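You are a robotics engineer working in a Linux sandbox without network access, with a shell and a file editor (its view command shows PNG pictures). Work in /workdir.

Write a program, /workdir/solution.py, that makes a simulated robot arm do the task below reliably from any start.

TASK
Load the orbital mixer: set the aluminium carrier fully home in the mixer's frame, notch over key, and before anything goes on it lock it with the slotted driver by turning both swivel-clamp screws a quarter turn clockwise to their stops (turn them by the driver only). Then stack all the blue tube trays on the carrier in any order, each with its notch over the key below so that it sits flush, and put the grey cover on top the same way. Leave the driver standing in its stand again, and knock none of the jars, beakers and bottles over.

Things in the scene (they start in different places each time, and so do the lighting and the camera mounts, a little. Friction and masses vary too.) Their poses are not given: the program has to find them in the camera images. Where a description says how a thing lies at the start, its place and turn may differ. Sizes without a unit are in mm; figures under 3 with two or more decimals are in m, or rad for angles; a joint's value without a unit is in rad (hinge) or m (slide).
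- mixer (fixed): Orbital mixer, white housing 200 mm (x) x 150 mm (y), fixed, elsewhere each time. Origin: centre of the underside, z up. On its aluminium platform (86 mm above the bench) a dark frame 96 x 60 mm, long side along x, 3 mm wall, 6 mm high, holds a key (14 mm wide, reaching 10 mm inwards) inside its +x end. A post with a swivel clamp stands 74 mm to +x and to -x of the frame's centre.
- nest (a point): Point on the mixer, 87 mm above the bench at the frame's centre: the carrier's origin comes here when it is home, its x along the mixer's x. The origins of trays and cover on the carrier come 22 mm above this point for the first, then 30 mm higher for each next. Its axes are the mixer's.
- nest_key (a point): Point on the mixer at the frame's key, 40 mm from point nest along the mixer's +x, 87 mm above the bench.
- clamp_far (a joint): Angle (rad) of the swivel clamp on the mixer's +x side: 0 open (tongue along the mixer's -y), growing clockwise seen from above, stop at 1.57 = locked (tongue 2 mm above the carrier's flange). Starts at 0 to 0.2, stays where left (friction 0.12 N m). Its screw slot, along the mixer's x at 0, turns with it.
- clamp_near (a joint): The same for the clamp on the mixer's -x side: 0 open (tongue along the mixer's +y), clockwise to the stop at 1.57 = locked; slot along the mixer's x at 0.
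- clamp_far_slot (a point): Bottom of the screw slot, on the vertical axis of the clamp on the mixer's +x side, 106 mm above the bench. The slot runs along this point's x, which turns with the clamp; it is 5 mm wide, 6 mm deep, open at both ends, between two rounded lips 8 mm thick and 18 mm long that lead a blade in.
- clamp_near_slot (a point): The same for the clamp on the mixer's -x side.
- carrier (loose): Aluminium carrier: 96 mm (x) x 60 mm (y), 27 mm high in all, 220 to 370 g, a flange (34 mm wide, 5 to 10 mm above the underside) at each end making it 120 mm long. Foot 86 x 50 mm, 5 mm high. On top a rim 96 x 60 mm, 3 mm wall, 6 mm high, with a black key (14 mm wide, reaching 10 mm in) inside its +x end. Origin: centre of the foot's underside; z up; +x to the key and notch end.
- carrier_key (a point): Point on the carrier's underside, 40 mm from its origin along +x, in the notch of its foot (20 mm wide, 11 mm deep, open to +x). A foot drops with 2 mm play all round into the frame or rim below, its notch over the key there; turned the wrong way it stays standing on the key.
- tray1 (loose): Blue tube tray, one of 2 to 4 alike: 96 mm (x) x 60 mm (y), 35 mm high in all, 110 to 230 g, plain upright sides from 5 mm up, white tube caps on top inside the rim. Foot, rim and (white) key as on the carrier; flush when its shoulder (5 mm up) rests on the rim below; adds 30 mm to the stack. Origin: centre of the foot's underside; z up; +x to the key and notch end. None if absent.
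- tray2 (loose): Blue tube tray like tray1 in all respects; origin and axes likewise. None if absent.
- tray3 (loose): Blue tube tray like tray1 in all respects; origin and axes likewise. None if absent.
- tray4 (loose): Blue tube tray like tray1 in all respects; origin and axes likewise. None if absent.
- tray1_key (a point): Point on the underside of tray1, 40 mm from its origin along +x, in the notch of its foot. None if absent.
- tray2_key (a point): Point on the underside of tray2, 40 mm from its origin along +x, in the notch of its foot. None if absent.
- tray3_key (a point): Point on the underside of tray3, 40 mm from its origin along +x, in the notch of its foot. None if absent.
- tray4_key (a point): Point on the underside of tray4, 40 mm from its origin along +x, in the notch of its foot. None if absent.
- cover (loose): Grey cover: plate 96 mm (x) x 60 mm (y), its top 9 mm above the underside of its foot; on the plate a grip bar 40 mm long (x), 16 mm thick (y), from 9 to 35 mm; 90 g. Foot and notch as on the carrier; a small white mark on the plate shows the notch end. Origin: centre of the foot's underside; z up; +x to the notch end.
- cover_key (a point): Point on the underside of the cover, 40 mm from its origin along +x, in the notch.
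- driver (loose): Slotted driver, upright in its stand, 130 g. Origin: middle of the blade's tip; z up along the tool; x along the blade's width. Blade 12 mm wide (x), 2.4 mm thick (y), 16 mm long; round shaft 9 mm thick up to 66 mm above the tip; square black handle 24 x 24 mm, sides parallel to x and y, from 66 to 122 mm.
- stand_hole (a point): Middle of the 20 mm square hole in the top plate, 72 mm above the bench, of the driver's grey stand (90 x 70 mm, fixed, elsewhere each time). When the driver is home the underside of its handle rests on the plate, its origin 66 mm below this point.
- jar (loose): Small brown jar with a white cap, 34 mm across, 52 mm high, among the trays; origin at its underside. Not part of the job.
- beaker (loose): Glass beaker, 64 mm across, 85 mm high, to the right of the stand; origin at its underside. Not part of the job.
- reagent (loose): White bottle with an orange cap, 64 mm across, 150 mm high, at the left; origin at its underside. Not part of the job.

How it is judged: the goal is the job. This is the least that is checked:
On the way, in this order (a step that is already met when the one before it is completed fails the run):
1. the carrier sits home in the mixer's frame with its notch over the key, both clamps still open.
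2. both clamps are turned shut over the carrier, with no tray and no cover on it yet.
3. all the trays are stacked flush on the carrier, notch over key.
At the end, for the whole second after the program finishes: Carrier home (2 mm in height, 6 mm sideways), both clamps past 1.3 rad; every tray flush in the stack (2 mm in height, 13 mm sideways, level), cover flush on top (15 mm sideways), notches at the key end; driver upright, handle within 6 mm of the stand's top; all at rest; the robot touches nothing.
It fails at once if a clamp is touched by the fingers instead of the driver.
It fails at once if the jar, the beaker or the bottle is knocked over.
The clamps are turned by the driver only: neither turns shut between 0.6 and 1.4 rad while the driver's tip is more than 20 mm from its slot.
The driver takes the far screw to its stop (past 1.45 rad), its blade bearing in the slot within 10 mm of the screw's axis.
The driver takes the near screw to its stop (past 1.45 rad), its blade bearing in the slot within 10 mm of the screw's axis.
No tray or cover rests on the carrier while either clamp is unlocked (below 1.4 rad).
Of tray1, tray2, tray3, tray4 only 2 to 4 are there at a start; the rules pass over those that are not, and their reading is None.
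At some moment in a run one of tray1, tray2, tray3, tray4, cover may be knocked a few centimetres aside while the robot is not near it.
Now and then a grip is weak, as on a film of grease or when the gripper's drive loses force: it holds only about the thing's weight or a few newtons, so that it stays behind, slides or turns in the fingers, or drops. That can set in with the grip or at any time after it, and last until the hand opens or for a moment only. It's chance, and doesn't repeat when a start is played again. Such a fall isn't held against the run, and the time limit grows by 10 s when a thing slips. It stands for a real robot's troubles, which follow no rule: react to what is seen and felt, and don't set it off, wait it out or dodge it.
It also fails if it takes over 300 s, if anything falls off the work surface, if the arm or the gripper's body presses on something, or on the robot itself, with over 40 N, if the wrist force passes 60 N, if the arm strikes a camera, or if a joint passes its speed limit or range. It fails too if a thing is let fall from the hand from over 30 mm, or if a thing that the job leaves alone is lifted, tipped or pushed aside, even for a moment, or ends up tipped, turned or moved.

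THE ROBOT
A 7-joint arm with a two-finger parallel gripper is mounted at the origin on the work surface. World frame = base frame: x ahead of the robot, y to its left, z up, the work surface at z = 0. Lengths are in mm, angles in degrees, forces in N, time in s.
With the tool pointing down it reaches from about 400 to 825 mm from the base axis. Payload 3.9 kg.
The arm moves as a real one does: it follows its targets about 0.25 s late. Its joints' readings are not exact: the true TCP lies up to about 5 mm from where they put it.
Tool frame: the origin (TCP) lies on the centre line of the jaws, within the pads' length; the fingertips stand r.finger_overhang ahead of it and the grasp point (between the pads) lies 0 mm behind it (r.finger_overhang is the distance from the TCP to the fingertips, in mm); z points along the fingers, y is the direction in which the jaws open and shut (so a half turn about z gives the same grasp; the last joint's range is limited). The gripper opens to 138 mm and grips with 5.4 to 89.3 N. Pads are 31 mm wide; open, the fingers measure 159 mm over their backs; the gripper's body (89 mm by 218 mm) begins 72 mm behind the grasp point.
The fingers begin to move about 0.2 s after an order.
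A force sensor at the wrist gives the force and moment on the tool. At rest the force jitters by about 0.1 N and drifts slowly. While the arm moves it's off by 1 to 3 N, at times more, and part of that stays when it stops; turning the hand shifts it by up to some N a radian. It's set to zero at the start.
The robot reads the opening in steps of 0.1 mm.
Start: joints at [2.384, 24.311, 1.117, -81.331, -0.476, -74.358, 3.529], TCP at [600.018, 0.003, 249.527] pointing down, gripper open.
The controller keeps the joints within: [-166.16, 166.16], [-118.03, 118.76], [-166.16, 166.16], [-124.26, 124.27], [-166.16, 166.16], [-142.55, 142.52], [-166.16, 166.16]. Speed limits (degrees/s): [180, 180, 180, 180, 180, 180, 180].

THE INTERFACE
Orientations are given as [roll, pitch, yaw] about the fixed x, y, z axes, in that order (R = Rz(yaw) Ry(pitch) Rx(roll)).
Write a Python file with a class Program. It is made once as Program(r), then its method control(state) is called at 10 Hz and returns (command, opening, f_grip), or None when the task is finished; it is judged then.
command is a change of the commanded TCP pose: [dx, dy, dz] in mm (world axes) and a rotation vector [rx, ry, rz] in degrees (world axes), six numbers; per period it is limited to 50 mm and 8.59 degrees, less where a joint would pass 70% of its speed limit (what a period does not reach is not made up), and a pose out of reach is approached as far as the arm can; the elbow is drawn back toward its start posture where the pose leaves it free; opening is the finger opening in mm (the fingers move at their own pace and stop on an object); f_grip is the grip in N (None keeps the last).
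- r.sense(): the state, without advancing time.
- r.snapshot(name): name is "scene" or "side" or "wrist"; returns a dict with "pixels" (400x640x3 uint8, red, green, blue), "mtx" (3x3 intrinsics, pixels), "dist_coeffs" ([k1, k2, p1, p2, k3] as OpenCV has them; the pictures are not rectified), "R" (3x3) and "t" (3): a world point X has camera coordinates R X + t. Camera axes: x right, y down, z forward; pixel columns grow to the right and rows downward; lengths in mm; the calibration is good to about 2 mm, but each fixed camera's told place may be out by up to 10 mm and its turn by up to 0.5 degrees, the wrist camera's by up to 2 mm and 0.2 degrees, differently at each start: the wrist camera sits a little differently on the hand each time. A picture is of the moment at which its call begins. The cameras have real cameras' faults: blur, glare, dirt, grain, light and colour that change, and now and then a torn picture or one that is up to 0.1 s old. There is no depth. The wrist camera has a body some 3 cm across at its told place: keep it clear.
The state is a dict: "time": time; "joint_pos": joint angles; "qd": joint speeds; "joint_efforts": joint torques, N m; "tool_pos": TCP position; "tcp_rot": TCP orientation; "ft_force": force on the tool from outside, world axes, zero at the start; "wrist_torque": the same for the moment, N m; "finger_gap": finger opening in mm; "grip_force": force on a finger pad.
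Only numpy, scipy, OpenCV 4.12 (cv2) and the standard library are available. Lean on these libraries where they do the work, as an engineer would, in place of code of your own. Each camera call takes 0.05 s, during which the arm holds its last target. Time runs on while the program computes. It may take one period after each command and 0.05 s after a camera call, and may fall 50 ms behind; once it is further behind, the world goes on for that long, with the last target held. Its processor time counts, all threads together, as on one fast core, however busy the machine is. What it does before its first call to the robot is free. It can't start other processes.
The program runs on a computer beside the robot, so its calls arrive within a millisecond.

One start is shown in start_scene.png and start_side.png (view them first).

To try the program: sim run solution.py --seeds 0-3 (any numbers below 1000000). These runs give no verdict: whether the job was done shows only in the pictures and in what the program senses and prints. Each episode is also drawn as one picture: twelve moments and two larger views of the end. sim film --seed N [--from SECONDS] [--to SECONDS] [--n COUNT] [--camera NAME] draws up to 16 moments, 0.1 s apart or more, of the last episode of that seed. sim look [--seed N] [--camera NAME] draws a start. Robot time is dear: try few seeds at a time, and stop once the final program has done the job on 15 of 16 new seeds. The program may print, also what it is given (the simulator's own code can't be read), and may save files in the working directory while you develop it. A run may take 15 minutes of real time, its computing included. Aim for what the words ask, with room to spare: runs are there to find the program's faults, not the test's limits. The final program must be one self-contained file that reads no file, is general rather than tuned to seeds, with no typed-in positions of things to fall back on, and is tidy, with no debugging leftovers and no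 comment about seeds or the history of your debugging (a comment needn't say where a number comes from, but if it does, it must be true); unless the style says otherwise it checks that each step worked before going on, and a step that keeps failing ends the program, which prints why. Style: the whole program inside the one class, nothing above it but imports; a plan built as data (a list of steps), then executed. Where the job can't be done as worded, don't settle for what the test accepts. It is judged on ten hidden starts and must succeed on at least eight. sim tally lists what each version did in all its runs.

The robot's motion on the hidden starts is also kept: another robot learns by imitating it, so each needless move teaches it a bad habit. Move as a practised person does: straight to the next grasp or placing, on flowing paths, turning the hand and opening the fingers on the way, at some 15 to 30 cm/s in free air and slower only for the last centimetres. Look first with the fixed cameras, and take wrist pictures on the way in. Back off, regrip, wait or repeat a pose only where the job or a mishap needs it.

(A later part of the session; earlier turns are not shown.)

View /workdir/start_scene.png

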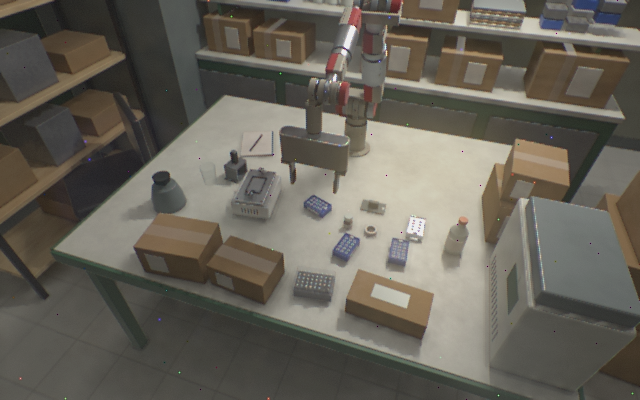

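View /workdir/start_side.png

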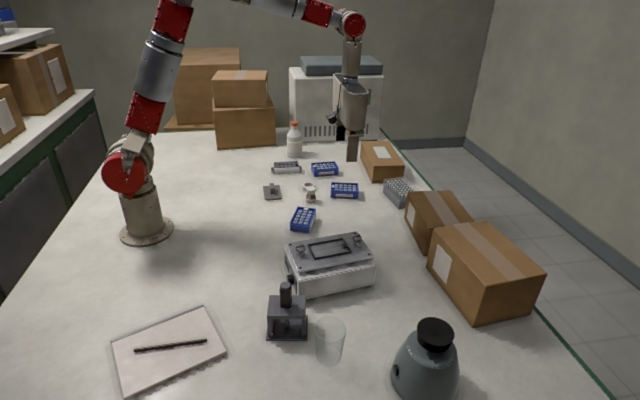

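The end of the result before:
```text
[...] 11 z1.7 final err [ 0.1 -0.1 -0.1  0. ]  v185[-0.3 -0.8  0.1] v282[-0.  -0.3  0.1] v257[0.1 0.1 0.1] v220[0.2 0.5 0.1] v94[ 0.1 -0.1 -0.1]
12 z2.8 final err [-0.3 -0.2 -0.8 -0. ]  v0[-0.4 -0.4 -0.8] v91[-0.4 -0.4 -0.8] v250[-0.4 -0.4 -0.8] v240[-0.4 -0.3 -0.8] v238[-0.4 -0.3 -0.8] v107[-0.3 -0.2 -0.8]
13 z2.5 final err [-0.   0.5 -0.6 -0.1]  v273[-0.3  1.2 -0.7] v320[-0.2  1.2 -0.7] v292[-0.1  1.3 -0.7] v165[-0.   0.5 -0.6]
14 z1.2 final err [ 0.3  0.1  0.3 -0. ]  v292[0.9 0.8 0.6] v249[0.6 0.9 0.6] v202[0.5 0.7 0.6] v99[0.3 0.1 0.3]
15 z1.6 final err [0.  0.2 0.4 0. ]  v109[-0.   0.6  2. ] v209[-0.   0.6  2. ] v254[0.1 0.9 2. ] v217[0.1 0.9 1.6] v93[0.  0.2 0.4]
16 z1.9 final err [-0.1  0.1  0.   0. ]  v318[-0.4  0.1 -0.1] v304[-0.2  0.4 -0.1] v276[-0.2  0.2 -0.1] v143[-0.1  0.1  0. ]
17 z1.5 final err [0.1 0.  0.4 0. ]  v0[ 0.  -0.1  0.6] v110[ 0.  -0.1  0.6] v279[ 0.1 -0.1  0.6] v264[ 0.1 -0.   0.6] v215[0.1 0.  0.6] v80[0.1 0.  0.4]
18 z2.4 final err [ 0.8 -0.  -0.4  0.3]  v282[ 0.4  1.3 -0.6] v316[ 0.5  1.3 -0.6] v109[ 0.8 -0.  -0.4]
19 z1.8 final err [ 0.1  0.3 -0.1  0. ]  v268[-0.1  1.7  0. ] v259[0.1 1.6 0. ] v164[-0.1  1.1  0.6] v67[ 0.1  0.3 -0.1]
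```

```bash
cd /workdir; export OMP_NUM_THREADS=1; cat > dev/mix6.py <<'E'
import sys,numpy as np
sys.path.insert(0,'dev'); sys.path.insert(0,'.')
from mix4 import *
of=Program.fit
def fit(s,view,kind,pose,slack,*a):
    r=of(s,view,kind,pose,slack,*a)
    if kind=='mixer': print('   k',s.r.k,'v%.0f'%view.speed,'vis%.2f'%s.visible(view,kind,pose),s.coords(pose)[:4],'->',s.coords(r[0])[:4],'%.2f'%r[1])
    return r
Program.fit=fit
for r in map(int,sys.argv[1:]):
    print(Program.coords(load(r)['things'][0][1])); print(f(r))
E
python3 dev/mix6.py 0
```

```text
[ 604.8 -234.7    3.2   -3.7   -0.    -0. ]
   k 10 v0 vis0.79 [ 604.5 -235.8    1.8    0. ] -> [ 604.5 -232.     5.3   -3.9] 0.55
   k 10 v0 vis0.80 [ 604.5 -232.8    1.8    0. ] -> [ 604.8 -231.2    6.1   -3.9] 0.55
   k 11 v86 vis0.80 [ 604.8 -231.2    6.1   -3.9] -> [ 604.  -230.     7.9   -4.2] 0.57
   k 11 v86 vis0.82 [ 601.8 -234.2    1.8    0. ] -> [ 603.8 -229.7    8.1   -4.1] 0.55
   k 12 v166 vis0.78 [ 604.8 -231.2    6.1   -3.9] -> [ 604.  -230.3    6.2   -3.9] 0.48
   k 12 v166 vis0.80 [ 601.8 -234.2    1.8    0. ] -> [ 603.5 -231.2    4.6   -3.7] 0.47
   k 34 v257 vis0.56 [ 604.8 -231.2    6.1   -3.9] -> [ 604.7 -230.3    6.    -3.8] 0.54
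   k 34 v257 vis0.54 [ 601.8 -234.2    1.8    0. ] -> [ 603.3 -233.2    1.8   -3.5] 0.45
   k 35 v235 vis0.88 [ 604.8 -231.1    6.1   -3.9] -> [ 603.6 -230.9    6.1   -3.8] 0.45
   k 35 v235 vis0.94 [ 601.8 -234.1    1.8    0. ] -> [ 601.6 -233.     1.8   -3.4] 0.44
   k 36 v217 vis0.77 [ 604.8 -231.1    6.1   -3.9] -> [ 604.4 -231.2    6.1   -4.3] 0.45
   k 36 v217 vis0.82 [ 604.8 -234.1    1.8    0. ] -> [ 604.5 -233.3    1.8   -4. ] 0.55
   k 37 v151 vis0.46 [ 604.8 -231.5    5.2   -3.9] -> [ 604.6 -232.8    4.8   -4.2] 0.61
   k 37 v151 vis0.49 [ 604.8 -234.5    1.8    0. ] -> [ 604.5 -232.6    5.9   -4. ] 0.54
   k 38 v62 vis0.24 [ 604.7 -231.9    5.1   -4. ] -> [ 604.4 -232.6   11.4   -3.9] 0.71
 0 z3.2 final err [-0.   2.8  1.9 -0.2]  v0[0.1 3.4 2.8] v257[0.1 3.6 2.8] v217[0.  3.2 2. ] v151[-0.   2.8  1.9]
```

```bash
cd /workdir; export OMP_NUM_THREADS=1; python3 - <<'E'
import sys; sys.path.insert(0,'dev')
from ed import *
sub('thing.seen < 0 or kind == "driver"):','thing.seen < 0 or kind in ("driver", "mixer")):')
E
python3 dev/mix6.py 0 5 | grep -E "k 3[78]|final"; python3 dev/mix4.py | cut -c1-50
```

```text
   k 37 v151 vis0.46 [ 604.8 -231.5    5.2   -3.9] -> [ 604.6 -232.8    4.8   -4.2] 0.61
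   k 37 v151 vis0.49 [ 604.8 -234.5    1.8    0. ] -> [ 604.5 -232.6    5.9   -4. ] 0.54
   k 38 v62 vis0.24 [ 604.7 -231.9    5.1   -4. ] -> [ 604.4 -232.6   11.4   -3.9] 0.71
   k 38 v62 vis0.57 [ 592.7 -153.9    1.8   67.5] -> [ 591.4 -146.4  -12.3   64.4] 0.30
 0 z3.2 final err [-0.   2.8  1.9 -0.2]  v0[0.1 3.4 2.8] v257[0.1 3.6 2.8] v217[0.  3.2 2. ] v151[-0.   2.8  1.9]
   k 37 v153 vis0.45 [ 604.3 -231.7    5.1   -3.9] -> [ 604.6 -232.2    5.9   -4.2] 0.62
   k 37 v153 vis0.49 [ 604.3 -234.7    1.8    0. ] -> [ 604.6 -232.2    6.    -4.1] 0.66
   k 38 v63 vis0.24 [ 604.4 -231.9    5.4   -4. ] -> [ 604.1 -232.6   11.1   -3.9] 0.65
   k 38 v63 vis0.57 [ 598.4 -156.9    1.8   67.5] -> [ 594.4 -149.    -9.7   65.7] 0.23
 5 z2.9 final err [-0.4  2.6  2.5 -0.2]  v0[-0.5  2.5  2.3] v86[-0.5  2.8  2.7] v255[-0.5  2.9  2.7] v223[-0.5  2.8  2.3] v153[-0.4  2.6  2.5]
 0 z3.2 final err [-0.   2.8  1.9 -0.2]  v0[0.1 3.
 1 z2.4 final err [-0.3  0.1  0.   0.1]  v0[-0.6  
 2 z2.5 final err [ 0.1 -0.1 -0.6  0. ]  v247[-0.6
 3 z2.2 final err [-0.3  0.3  0.2 -0.2]  v0[-0.5 -
 4 z2.9 final err [-0.4 -0.1 -0.5 -0.1]  v0[-0.6 -
 5 z2.9 final err [-0.4  2.6  2.5 -0.2]  v0[-0.5  
 6 z1.8 final err [-0.   0.5  0.1 -0.1]  v109[0.  
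 7 z2.2 final err [ 0.1  0.2 -0.6 -0. ]  v148[-0.9
 8 z1.8 final err [ 0.1  0.2 -0.1  0.1]  v248[ 0.4
 9 z2.3 final err [-0.   0.4  0.3 -0. ]  v0[-0.1  
10 z2.5 final err [-0.2 -0.  -0.5  0. ]  v1[-0.9 -
11 z1.7 final err [ 0.1 -0.1 -0.1  0. ]  v185[-0.3
12 z2.8 final err [-0.3 -0.2 -0.8 -0. ]  v0[-0.4 -
13 z2.5 final err [-0.   0.5 -0.6 -0.1]  v273[-0.3
14 z1.2 final err [ 0.3  0.1  0.3 -0. ]  v292[0.9 
15 z1.6 final err [0.  0.2 0.4 0. ]  v109[-0.   0.
16 z1.9 final err [-0.1  0.1  0.   0. ]  v318[-0.4
17 z1.5 final err [0.1 0.  0.3 0. ]  v0[ 0.  -0.1 
18 z2.4 final err [ 0.8 -0.  -0.4  0.3]  v282[ 0.4
19 z1.8 final err [ 0.1  0.3 -0.1  0. ]  v268[-0.1
```

```bash
cd /workdir; export OMP_NUM_THREADS=1; python3 - <<'E'
import sys; sys.path.insert(0,'dev')
from ed import *
sub('seated = thing in self.stack[1:]\n','known = thing in self.stack and len(thing.sightings) > 0\n')
sub('kind == "driver" or seated else','kind == "driver" or known else')
sub('[self.coords(guess)[3]] if seated else','[self.coords(guess)[3]] if known else')
E
python3 dev/mix6.py 0 5 19| grep -E "k 3[3-9]|final"; python3 dev/mix4.py | cut -c1-50
```

```text
   k 34 v257 vis0.56 [ 604.8 -231.2    6.1   -3.9] -> [ 604.7 -230.3    6.    -3.8] 0.54
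   k 34 v257 vis0.59 [ 602.8 -232.2    1.8   -3.9] -> [ 603.4 -233.2    1.8   -4. ] 0.50
   k 35 v235 vis0.88 [ 604.8 -231.1    6.1   -3.9] -> [ 603.6 -230.9    6.1   -3.8] 0.45
   k 35 v235 vis0.91 [ 602.8 -234.1    1.8   -3.9] -> [ 601.8 -233.     1.8   -3.8] 0.48
   k 36 v217 vis0.77 [ 604.8 -231.1    6.1   -3.9] -> [ 604.4 -231.2    6.1   -4.3] 0.45
   k 36 v217 vis0.78 [ 603.8 -233.1    1.8   -3.9] -> [ 604.5 -233.2    1.8   -4.2] 0.56
   k 37 v151 vis0.46 [ 604.8 -231.5    5.2   -3.9] -> [ 604.6 -232.9    4.5   -4.2] 0.62
   k 37 v151 vis0.49 [ 604.8 -233.5    1.8   -3.9] -> [ 604.6 -233.     4.1   -4.2] 0.58
   k 38 v62 vis0.24 [ 604.7 -231.9    5.    -4. ] -> [ 604.4 -232.5   11.3   -4. ] 0.75
   k 38 v62 vis0.24 [ 605.7 -233.9    1.8   -4. ] -> [ 605.  -234.8    3.3   -3.5] 0.81
 0 z3.2 final err [0.2 0.6 0.7 0.1]  v0[0.1 3.4 2.8] v257[0.1 3.6 2.8] v217[0.  3.2 2. ] v151[-0.   2.7  1.8] v62[0.2 0.6 0.7]
   k 34 v255 vis0.53 [ 604.3 -232.1    5.2   -3.9] -> [ 604.6 -230.8    5.2   -4. ] 0.58
   k 34 v255 vis0.57 [ 603.3 -233.1    1.8   -3.9] -> [ 603.4 -233.3    1.8   -4. ] 0.55
   k 35 v234 vis0.89 [ 604.4 -231.9    5.2   -3.9] -> [ 603.9 -231.4    5.2   -3.9] 0.40
   k 35 v234 vis0.91 [ 602.4 -233.9    1.8   -3.9] -> [ 601.9 -232.9    1.8   -3.8] 0.53
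   k 36 v223 vis0.77 [ 604.2 -232.     4.7   -3.9] -> [ 604.7 -232.     4.7   -4.1] 0.52
   k 36 v223 vis0.80 [ 604.2 -233.     1.8   -3.9] -> [ 604.5 -232.9    1.8   -4.1] 0.59
   k 37 v153 vis0.46 [ 604.2 -232.2    4.1   -3.9] -> [ 604.6 -232.3    5.6   -4.2] 0.64
   k 37 v153 vis0.48 [ 604.2 -233.2    1.8   -3.9] -> [ 604.6 -232.6    4.    -4.2] 0.61
   k 38 v63 vis0.24 [ 604.3 -232.2    4.4   -4. ] -> [ 604.2 -232.6   11.1   -3.9] 0.62
   k 38 v63 vis0.24 [ 605.3 -234.2    1.8   -4. ] -> [ 604.8 -234.6    2.9   -3.7] 0.91
 5 z2.9 final err [-0.2  0.4  0.4  0. ]  v0[-0.5  2.5  2.3] v255[-0.5  2.7  2.3] v234[-0.7  2.5  1.8] v223[-0.6  2.4  1.2] v153[-0.6  2.3  1.6] v63[-0.2  0.4  0.4]
   k 33 v164 vis0.31 [ 530.9 -278.9    1.8   -3. ] -> [ 530.7 -279.7    2.8   -3. ] 0.68
   k 33 v164 vis0.34 [ 530.9 -280.9    1.8   -3. ] -> [ 530.7 -279.9    2.5   -2.9] 0.72
   k 34 v67 vis0.24 [ 530.8 -279.6    2.3   -3. ] -> [ 531.  -280.4    1.4   -2.8] 0.77
   k 34 v67 vis0.40 [ 542.8 -280.6    1.8   -3. ] -> [ 542.8 -280.9    0.7   -2.7] 0.25
19 z1.8 final err [ 0.1  0.3 -0.1  0. ]  v268[-0.1  1.7  0. ] v259[0.1 1.6 0. ] v164[-0.   1.   0.5] v67[ 0.1  0.3 -0.1]
 0 z3.2 final err [0.2 0.6 0.7 0.1]  v0[0.1 3.4 2.
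 1 z2.4 final err [-0.3  0.1  0.   0.1]  v0[-0.6  
 2 z2.5 final err [ 0.1 -0.1 -0.6  0. ]  v247[-0.6
 3 z2.2 final err [-0.3  0.3  0.2 -0.2]  v0[-0.5 -
 4 z2.9 final err [-0.4 -0.1 -0.5 -0.1]  v0[-0.6 -
 5 z2.9 final err [-0.2  0.4  0.4  0. ]  v0[-0.5  
 6 z1.8 final err [-0.   0.6  0.1 -0.1]  v109[0.  
 7 z2.2 final err [-0.   0.1 -0.6 -0. ]  v148[-0.9
 8 z1.8 final err [ 0.1  0.2 -0.1  0.1]  v248[ 0.4
 9 z2.3 final err [-0.   0.4  0.4 -0. ]  v0[-0.1  
10 z2.5 final err [-0.2 -0.  -0.5  0. ]  v1[-0.9 -
11 z1.7 final err [ 0.1 -0.1 -0.2  0.1]  v185[-0.3
12 z2.8 final err [-0.3 -0.2 -0.8 -0. ]  v0[-0.4 -
13 z2.5 final err [-0.   0.5 -0.6 -0.1]  v273[-0.3
14 z1.2 final err [ 0.3  0.1  0.3 -0. ]  v292[0.9 
15 z1.6 final err [-0.   0.1  0.3  0. ]  v109[-0. 
16 z1.9 final err [-0.1  0.1  0.   0. ]  v318[-0.4
17 z1.5 final err [0.1 0.  0.4 0. ]  v0[ 0.  -0.1 
18 z2.4 final err [ 0.8  0.  -0.4  0.3]  v282[ 0.4
19 z1.8 final err [ 0.1  0.3 -0.1  0. ]  v268[-0.1
```

```bash
cd /workdir; python3 dev/build.py; awk 'length>120' solution.py; grep -nE "note|dbg|seed" solution.py; wc -l solution.py; sim run solution.py --seeds 216-219; python3 dev/ends.py 216 217 218 219
```

```text
1170 solution.py
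seed 216: ran (83.81 s, 2.46 s of it while the program computed)
  peaks (forces smoothed over 0.04 s; joint_speed as a share of its limit): {'wrist_N': 18.17, 'joint_speed': 0.53}
  printed:
    Mixer loaded with 4 trays.
seed 217: ran (81.73 s, 2.48 s of it while the program computed)
  peaks (forces smoothed over 0.04 s; joint_speed as a share of its limit): {'wrist_N': 18.69, 'joint_speed': 0.5}
  printed:
    Mixer loaded with 4 trays.
seed 218: ran (75.18 s, 2.93 s of it while the program computed)
  peaks (forces smoothed over 0.04 s; joint_speed as a share of its limit): {'wrist_N': 17.3, 'joint_speed': 0.5}
  printed:
    Mixer loaded with 2 trays.
seed 219: ran (77.97 s, 2.37 s of it while the program computed)
  peaks (forces smoothed over 0.04 s; joint_speed as a share of its limit): {'wrist_N': 19.88, 'joint_speed': 0.46}
  printed:
    Mixer loaded with 3 trays.
seed 216 drawn, picture: /workdir/pics/film_88_216.png
seed 217 drawn, picture: /workdir/pics/film_88_217.png
seed 218 drawn, picture: /workdir/pics/film_88_218.png
seed 219 drawn, picture: /workdir/pics/film_88_219.png
4 run
```

View /workdir/pics/z.png

View /workdir/pics/film_88_218.png

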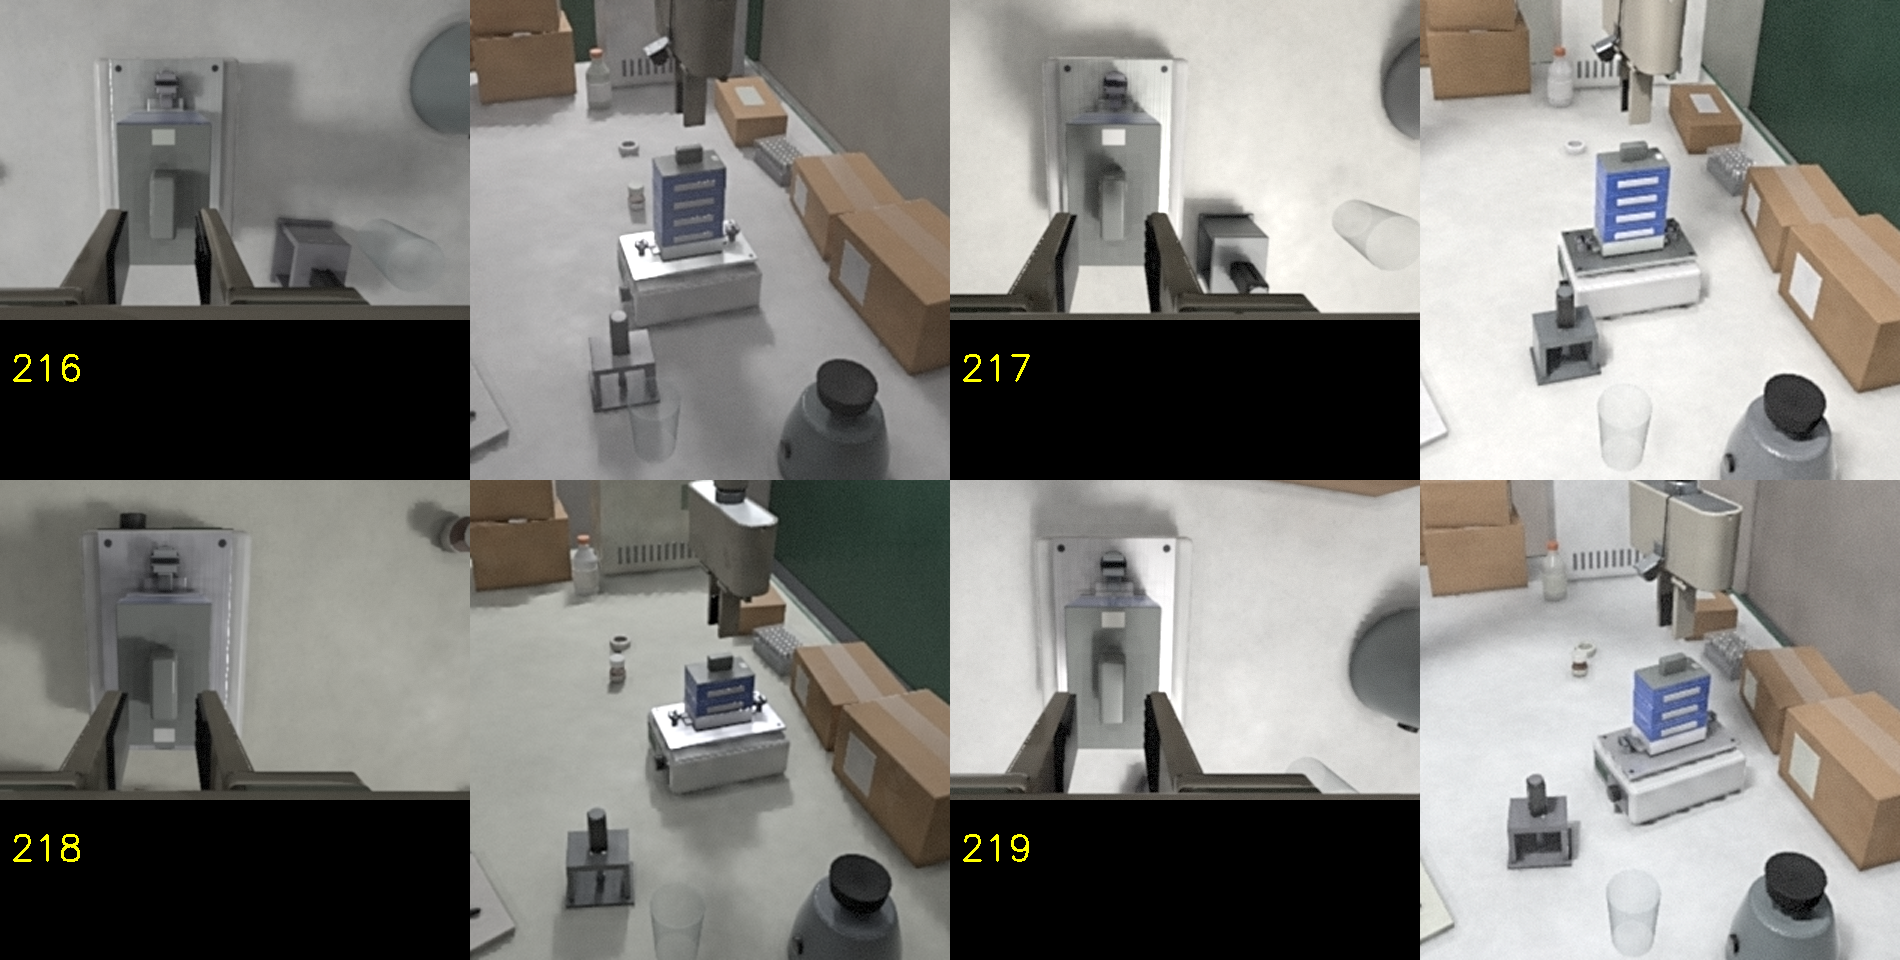

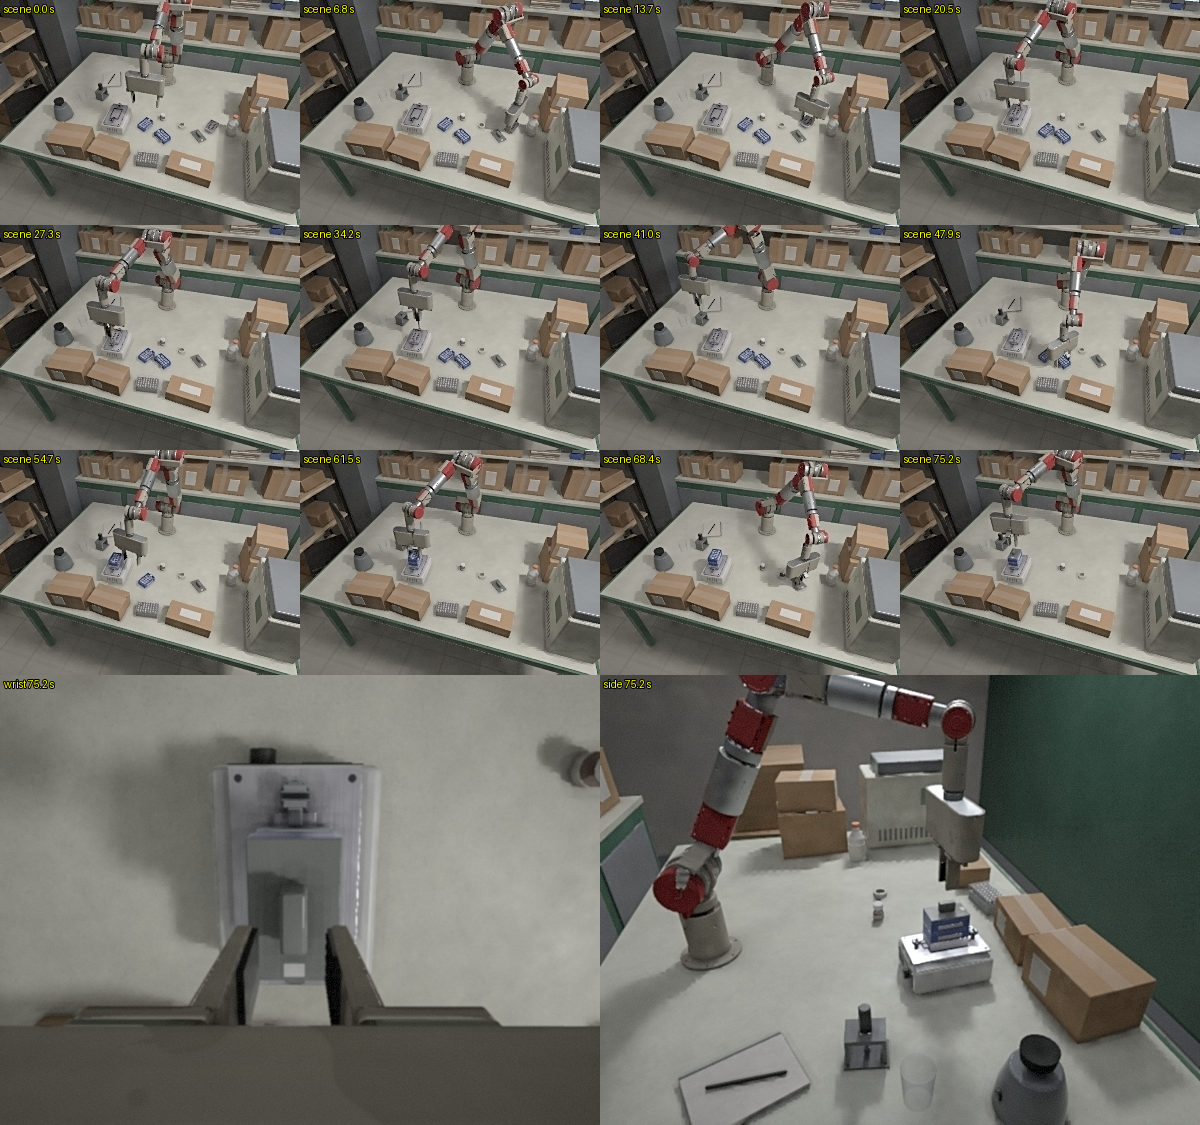

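```bash
cd /workdir; sim run solution.py --seeds 220-223; python3 dev/ends.py 220 221 222 223
```

View /workdir/pics/z.png

```text
seed 220: ran (67.93 s, 2.33 s of it while the program computed)
  peaks (forces smoothed over 0.04 s; joint_speed as a share of its limit): {'wrist_N': 18.53, 'joint_speed': 0.47}
  printed:
    Mixer loaded with 2 trays.
seed 221: ran (73.58 s, 3.38 s of it while the program computed)
  peaks (forces smoothed over 0.04 s; joint_speed as a share of its limit): {'wrist_N': 20.34, 'joint_speed': 0.47}
  printed:
    Mixer loaded with 3 trays.
seed 222: ran (64.21 s, 2.46 s of it while the program computed)
  peaks (forces smoothed over 0.04 s; joint_speed as a share of its limit): {'wrist_N': 16.08, 'joint_speed': 0.46}
  printed:
    Mixer loaded with 2 trays.
seed 223: ran (66.83 s, 3.43 s of it while the program computed)
  peaks (forces smoothed over 0.04 s; joint_speed as a share of its limit): {'wrist_N': 20.1, 'joint_speed': 0.48}
  printed:
    Mixer loaded with 2 trays.
seed 220 drawn, picture: /workdir/pics/film_92_220.png
seed 221 drawn, picture: /workdir/pics/film_92_221.png
seed 222 drawn, picture: /workdir/pics/film_92_222.png
seed 223 drawn, picture: /workdir/pics/film_92_223.png
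4 run
```

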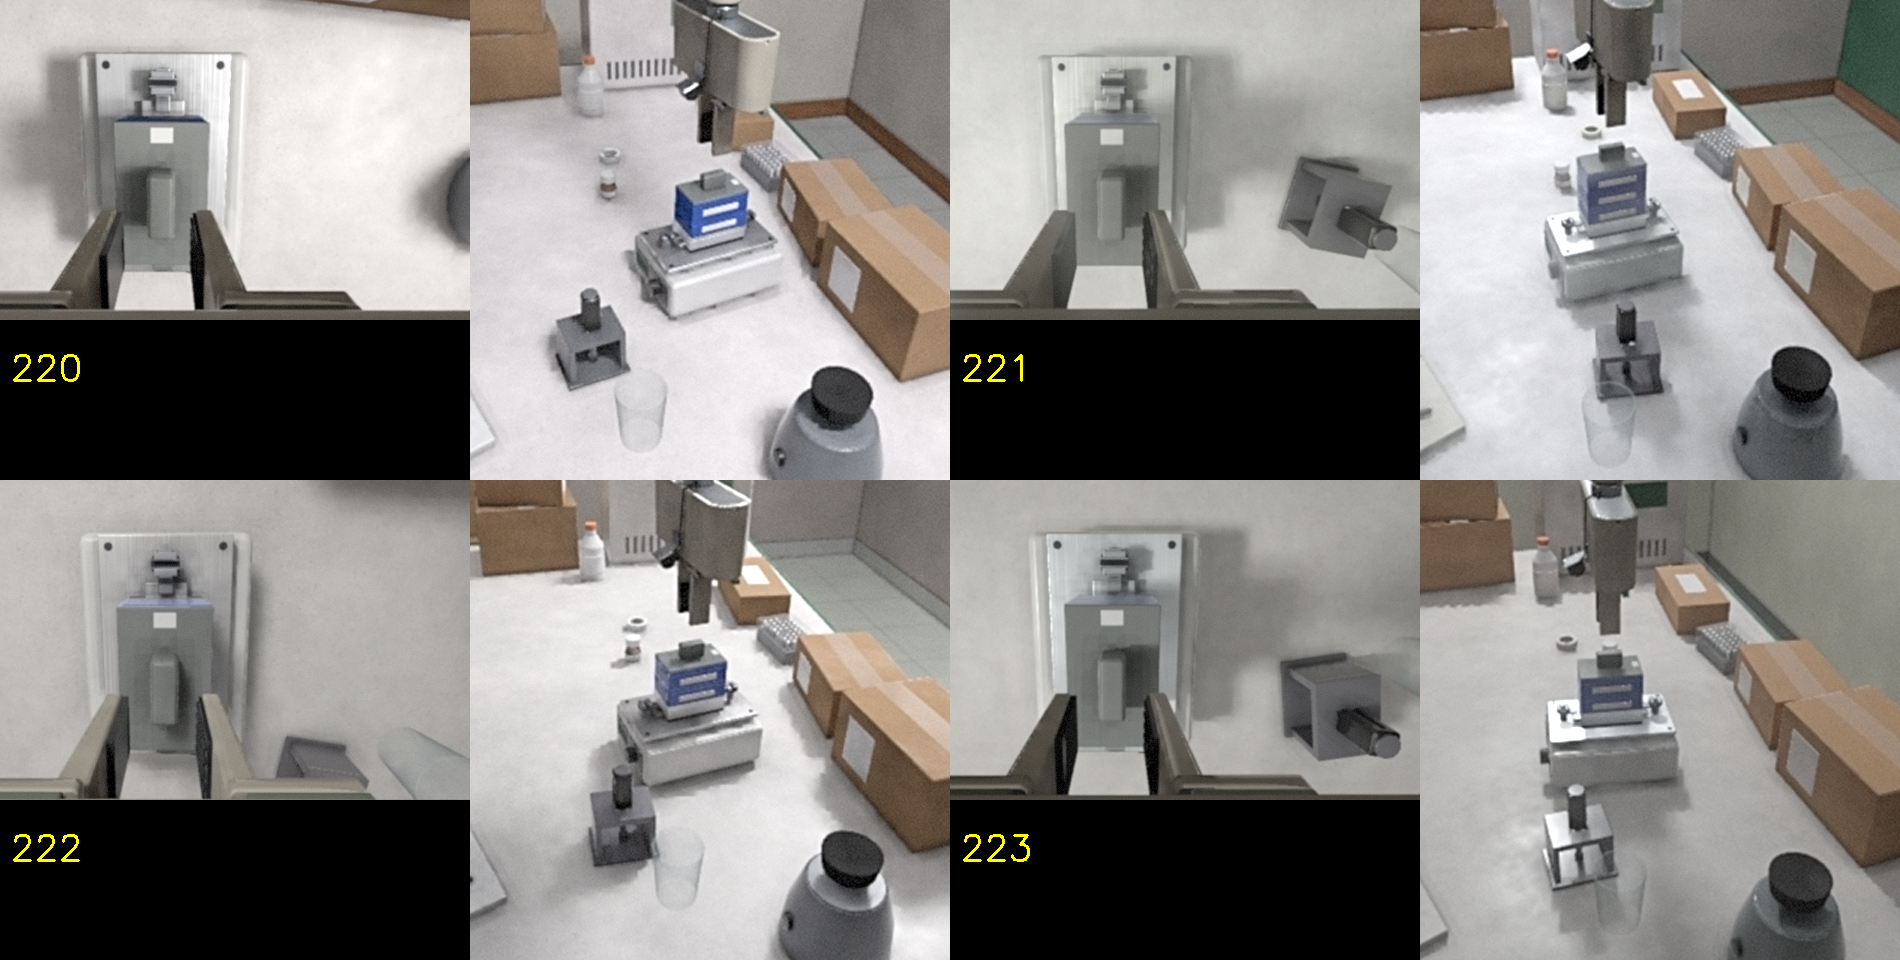

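```bash
cd /workdir; sim run solution.py --seeds 224-227; python3 dev/ends.py 224 225 226 227
```

View /workdir/pics/z.png

```text
seed 224: ran (85.66 s, 2.61 s of it while the program computed)
  peaks (forces smoothed over 0.04 s; joint_speed as a share of its limit): {'wrist_N': 18.21, 'joint_speed': 0.49}
  printed:
    Mixer loaded with 4 trays.
seed 225: ran (79.21 s, 2.76 s of it while the program computed)
  peaks (forces smoothed over 0.04 s; joint_speed as a share of its limit): {'wrist_N': 16.43, 'joint_speed': 0.46}
  printed:
    Mixer loaded with 3 trays.
seed 226: ran (71.46 s, 2.71 s of it while the program computed)
  peaks (forces smoothed over 0.04 s; joint_speed as a share of its limit): {'wrist_N': 16.46, 'joint_speed': 0.44}
  printed:
    60.8 s, load cover: the grip was weak
    Mixer loaded with 2 trays.
seed 227: ran (88.33 s, 2.78 s of it while the program computed)
  peaks (forces smoothed over 0.04 s; joint_speed as a share of its limit): {'wrist_N': 18.17, 'joint_speed': 0.48}
  printed:
    43.6 s, load tray: the grip was weak
    Mixer loaded with 4 trays.
seed 224 drawn, picture: /workdir/pics/film_96_224.png
seed 225 drawn, picture: /workdir/pics/film_96_225.png
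seed 226 drawn, picture: /workdir/pics/film_96_226.png
seed 227 drawn, picture: /workdir/pics/film_96_227.png
4 run
```

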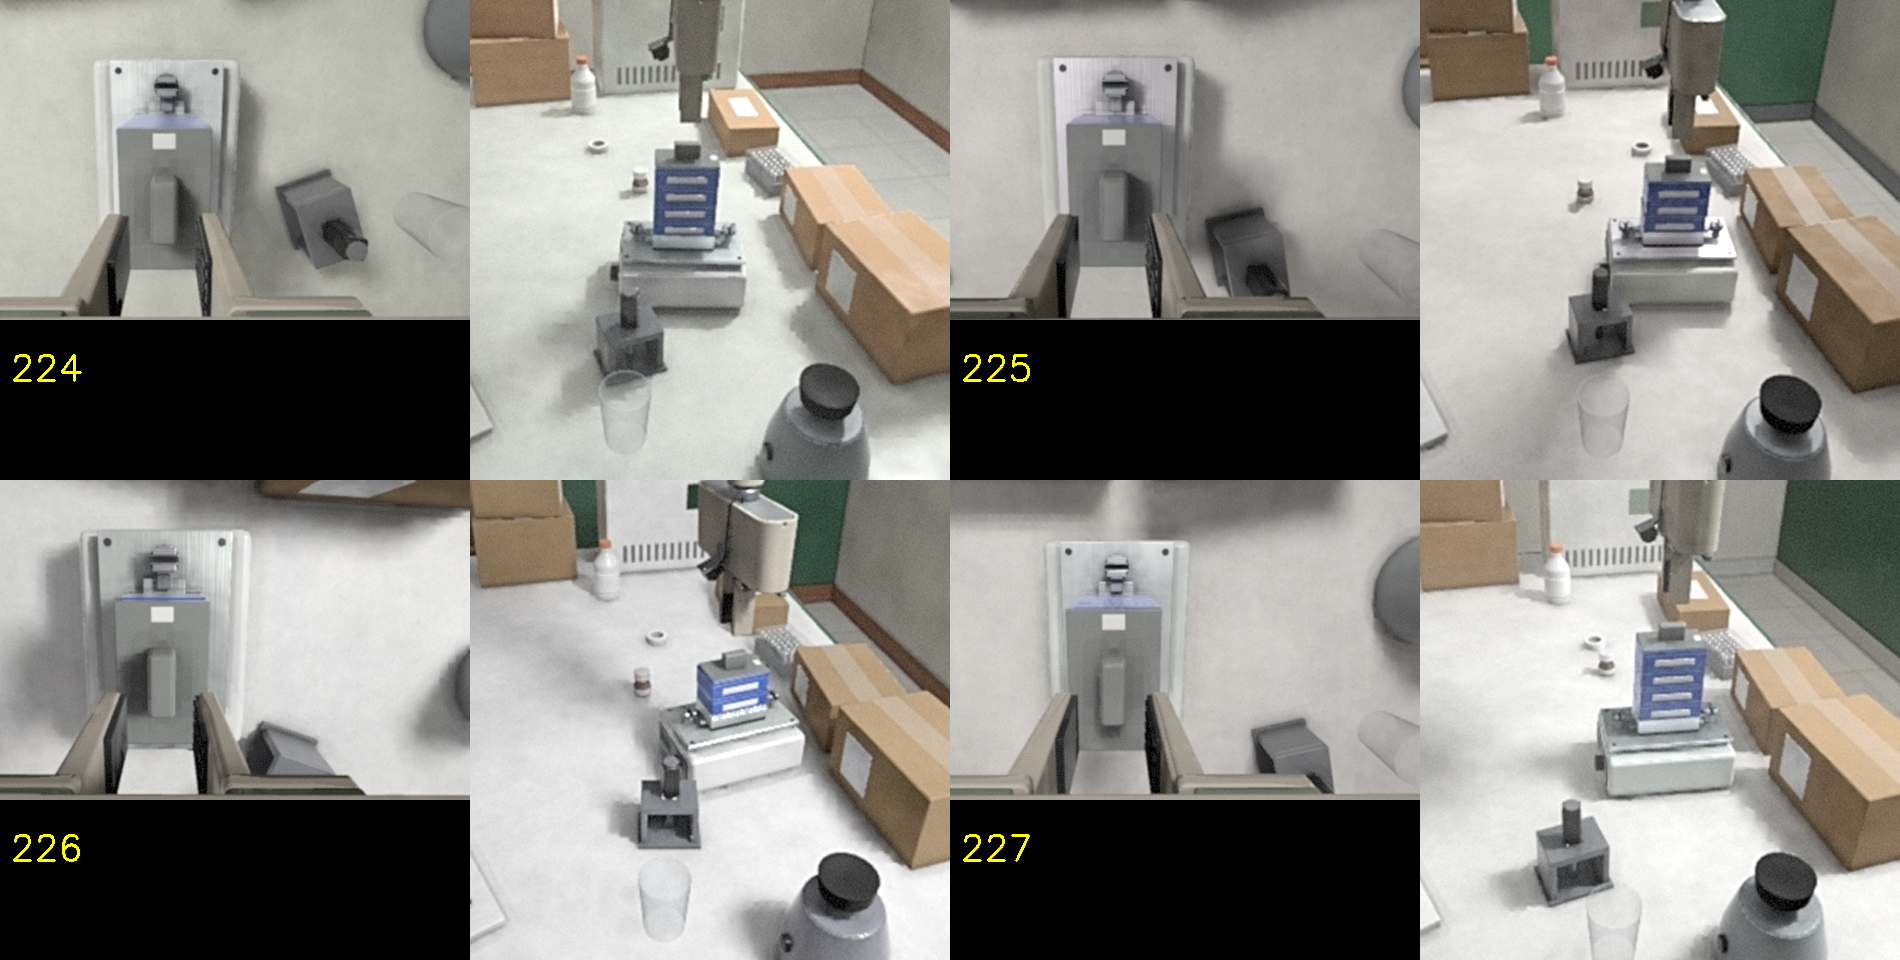

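```bash
cd /workdir; sim run solution.py --seeds 228-231; python3 dev/ends.py 228 229 230 231; sim tally | tail -3
```

View /workdir/pics/z.png

```text
seed 228: ran (82.44 s, 3.24 s of it while the program computed)
  peaks (forces smoothed over 0.04 s; joint_speed as a share of its limit): {'wrist_N': 16.85, 'joint_speed': 0.46}
  printed:
    8.4 s, load carrier: the grip was weak
    9.7 s, load carrier: it slipped out of the fingers
    22.5 s, lock far: the grip was weak
    Mixer loaded with 3 trays.
seed 229: ran (89.19 s, 2.79 s of it while the program computed)
  peaks (forces smoothed over 0.04 s; joint_speed as a share of its limit): {'wrist_N': 16.39, 'joint_speed': 0.47}
  printed:
    60.2 s, load tray: the grip was weak
    Mixer loaded with 4 trays.
seed 230: ran (66.61 s, 3.26 s of it while the program computed)
  peaks (forces smoothed over 0.04 s; joint_speed as a share of its limit): {'wrist_N': 18.43, 'joint_speed': 0.44}
  printed:
    Mixer loaded with 2 trays.
seed 231: ran (87.09 s, 2.64 s of it while the program computed)
  peaks (forces smoothed over 0.04 s; joint_speed as a share of its limit): {'wrist_N': 16.83, 'joint_speed': 0.45}
  printed:
    Mixer loaded with 4 trays.
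seed 228 drawn, picture: /workdir/pics/film_100_228.png
seed 229 drawn, picture: /workdir/pics/film_100_229.png
seed 230 drawn, picture: /workdir/pics/film_100_230.png
seed 231 drawn, picture: /workdir/pics/film_100_231.png
4 run
version 9, solution.py: 8 runs, on seeds 200-207; peak wrist force 25 N, highest fall 0 mm, largest shift of a thing to be left alone 0 mm
version 10, solution.py: 8 runs, on seeds 208-215; peak wrist force 20 N, highest fall 0 mm, largest shift of a thing to be left alone 0 mm
version 11, solution.py as it stands: 16 runs, on seeds 216-231; peak wrist force 20 N, highest fall 44 mm, largest shift of a thing to be left alone 0 mm
```

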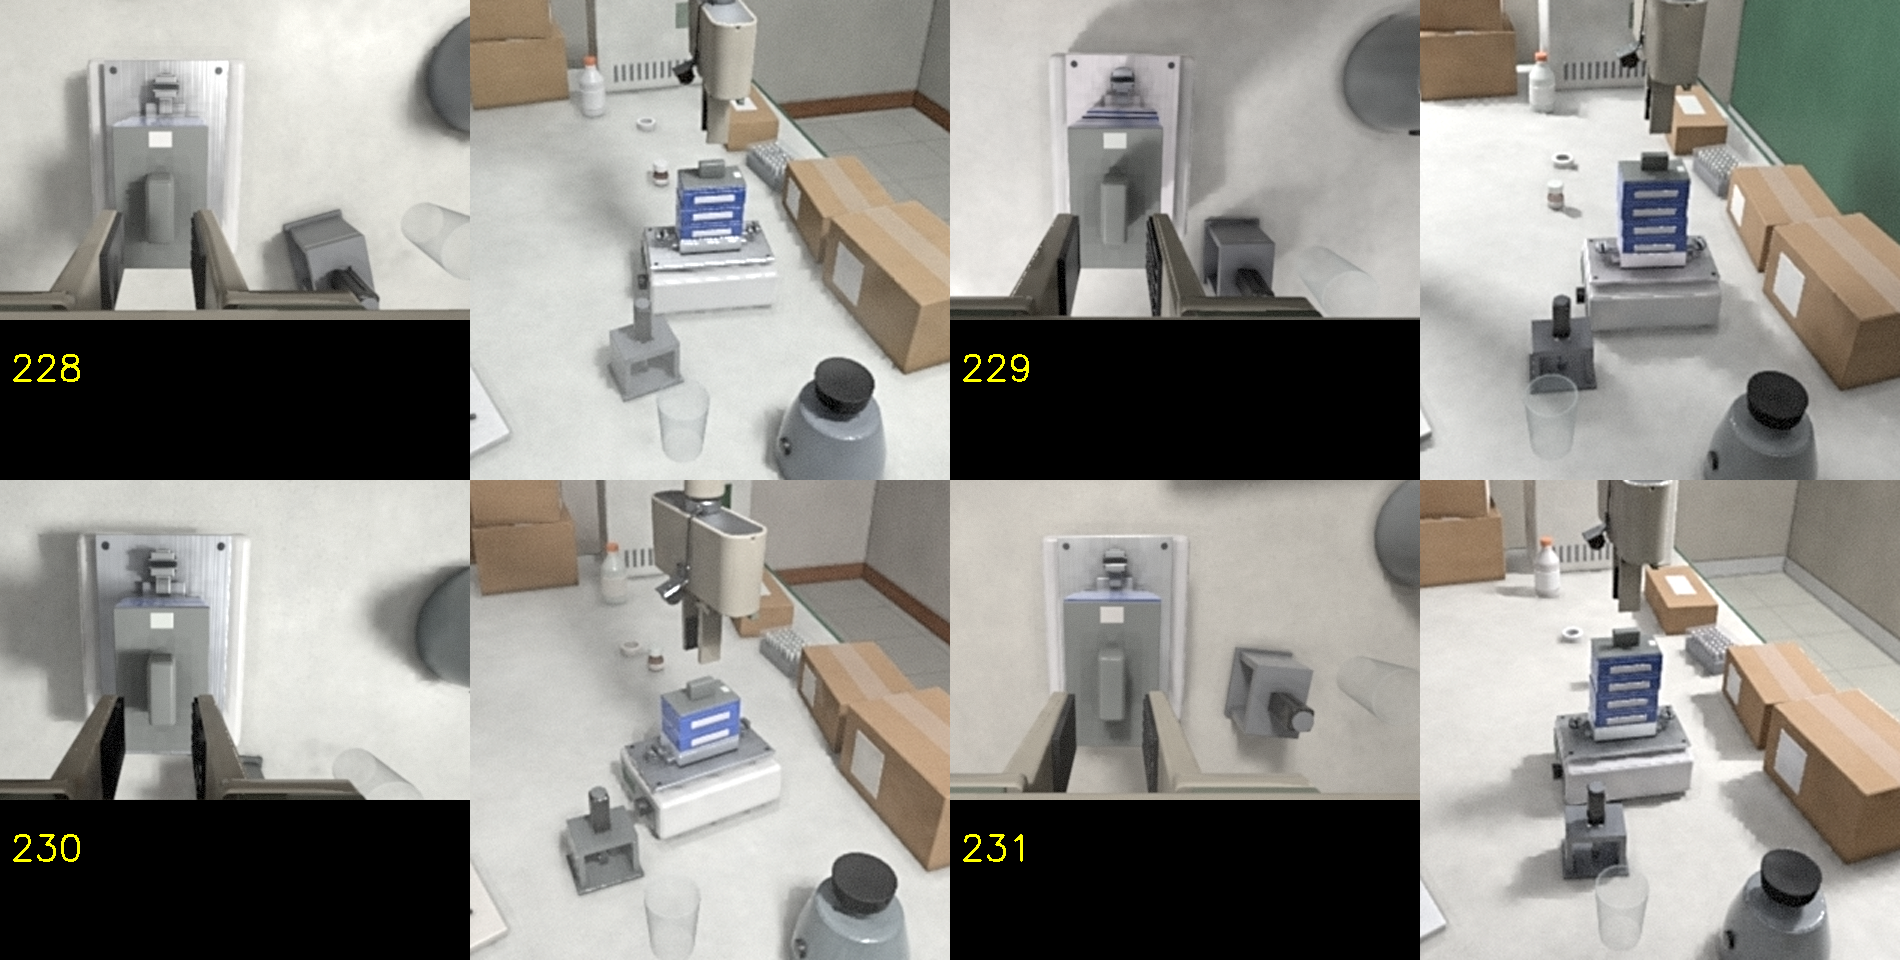

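```bash
cd /workdir; sim film --seed 228 --from 6.2 --to 10.7 --n 16 --camera wrist; sim film --seed 228 --from 6.2 --to 10.7 --n 16 --camera side
```

```text
picture: /workdir/pics/part_6_228.png
picture: /workdir/pics/part_7_228.png
```

View /workdir/pics/part_6_228.png

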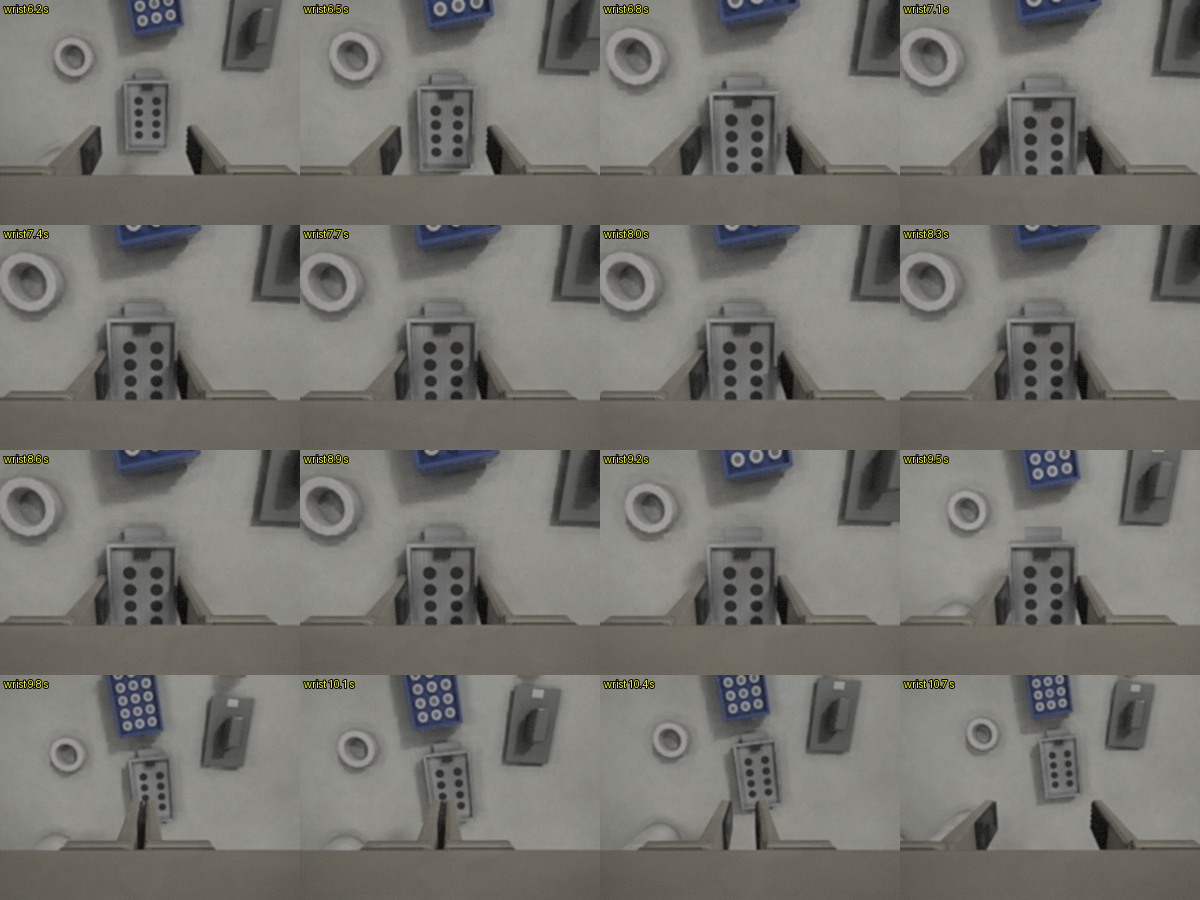

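```bash
cd /workdir; sed -n 1,12p solution.py; grep -nE "^[^ ]" solution.py; grep -nE "open\(|imwrite|np\.(load|save)|seed|note|dbg" solution.py; python3 -m pyflakes solution.py 2>&1 | head -3; sim tally | tail -1
```

```text
from types import SimpleNamespace

import cv2
import numpy as np
from numpy.lib.stride_tricks import sliding_window_view
from scipy.ndimage import maximum_filter
from scipy.spatial.transform import Rotation


class Program:
    """Loads the orbital mixer: carrier, both clamps, every tray, cover.

1:from types import SimpleNamespace
3:import cv2
4:import numpy as np
5:from numpy.lib.stride_tricks import sliding_window_view
6:from scipy.ndimage import maximum_filter
7:from scipy.spatial.transform import Rotation
10:class Program:
version 11, solution.py as it stands: 16 runs, on seeds 216-231; peak wrist force 20 N, highest fall 44 mm, largest shift of a thing to be left alone 0 mm
```

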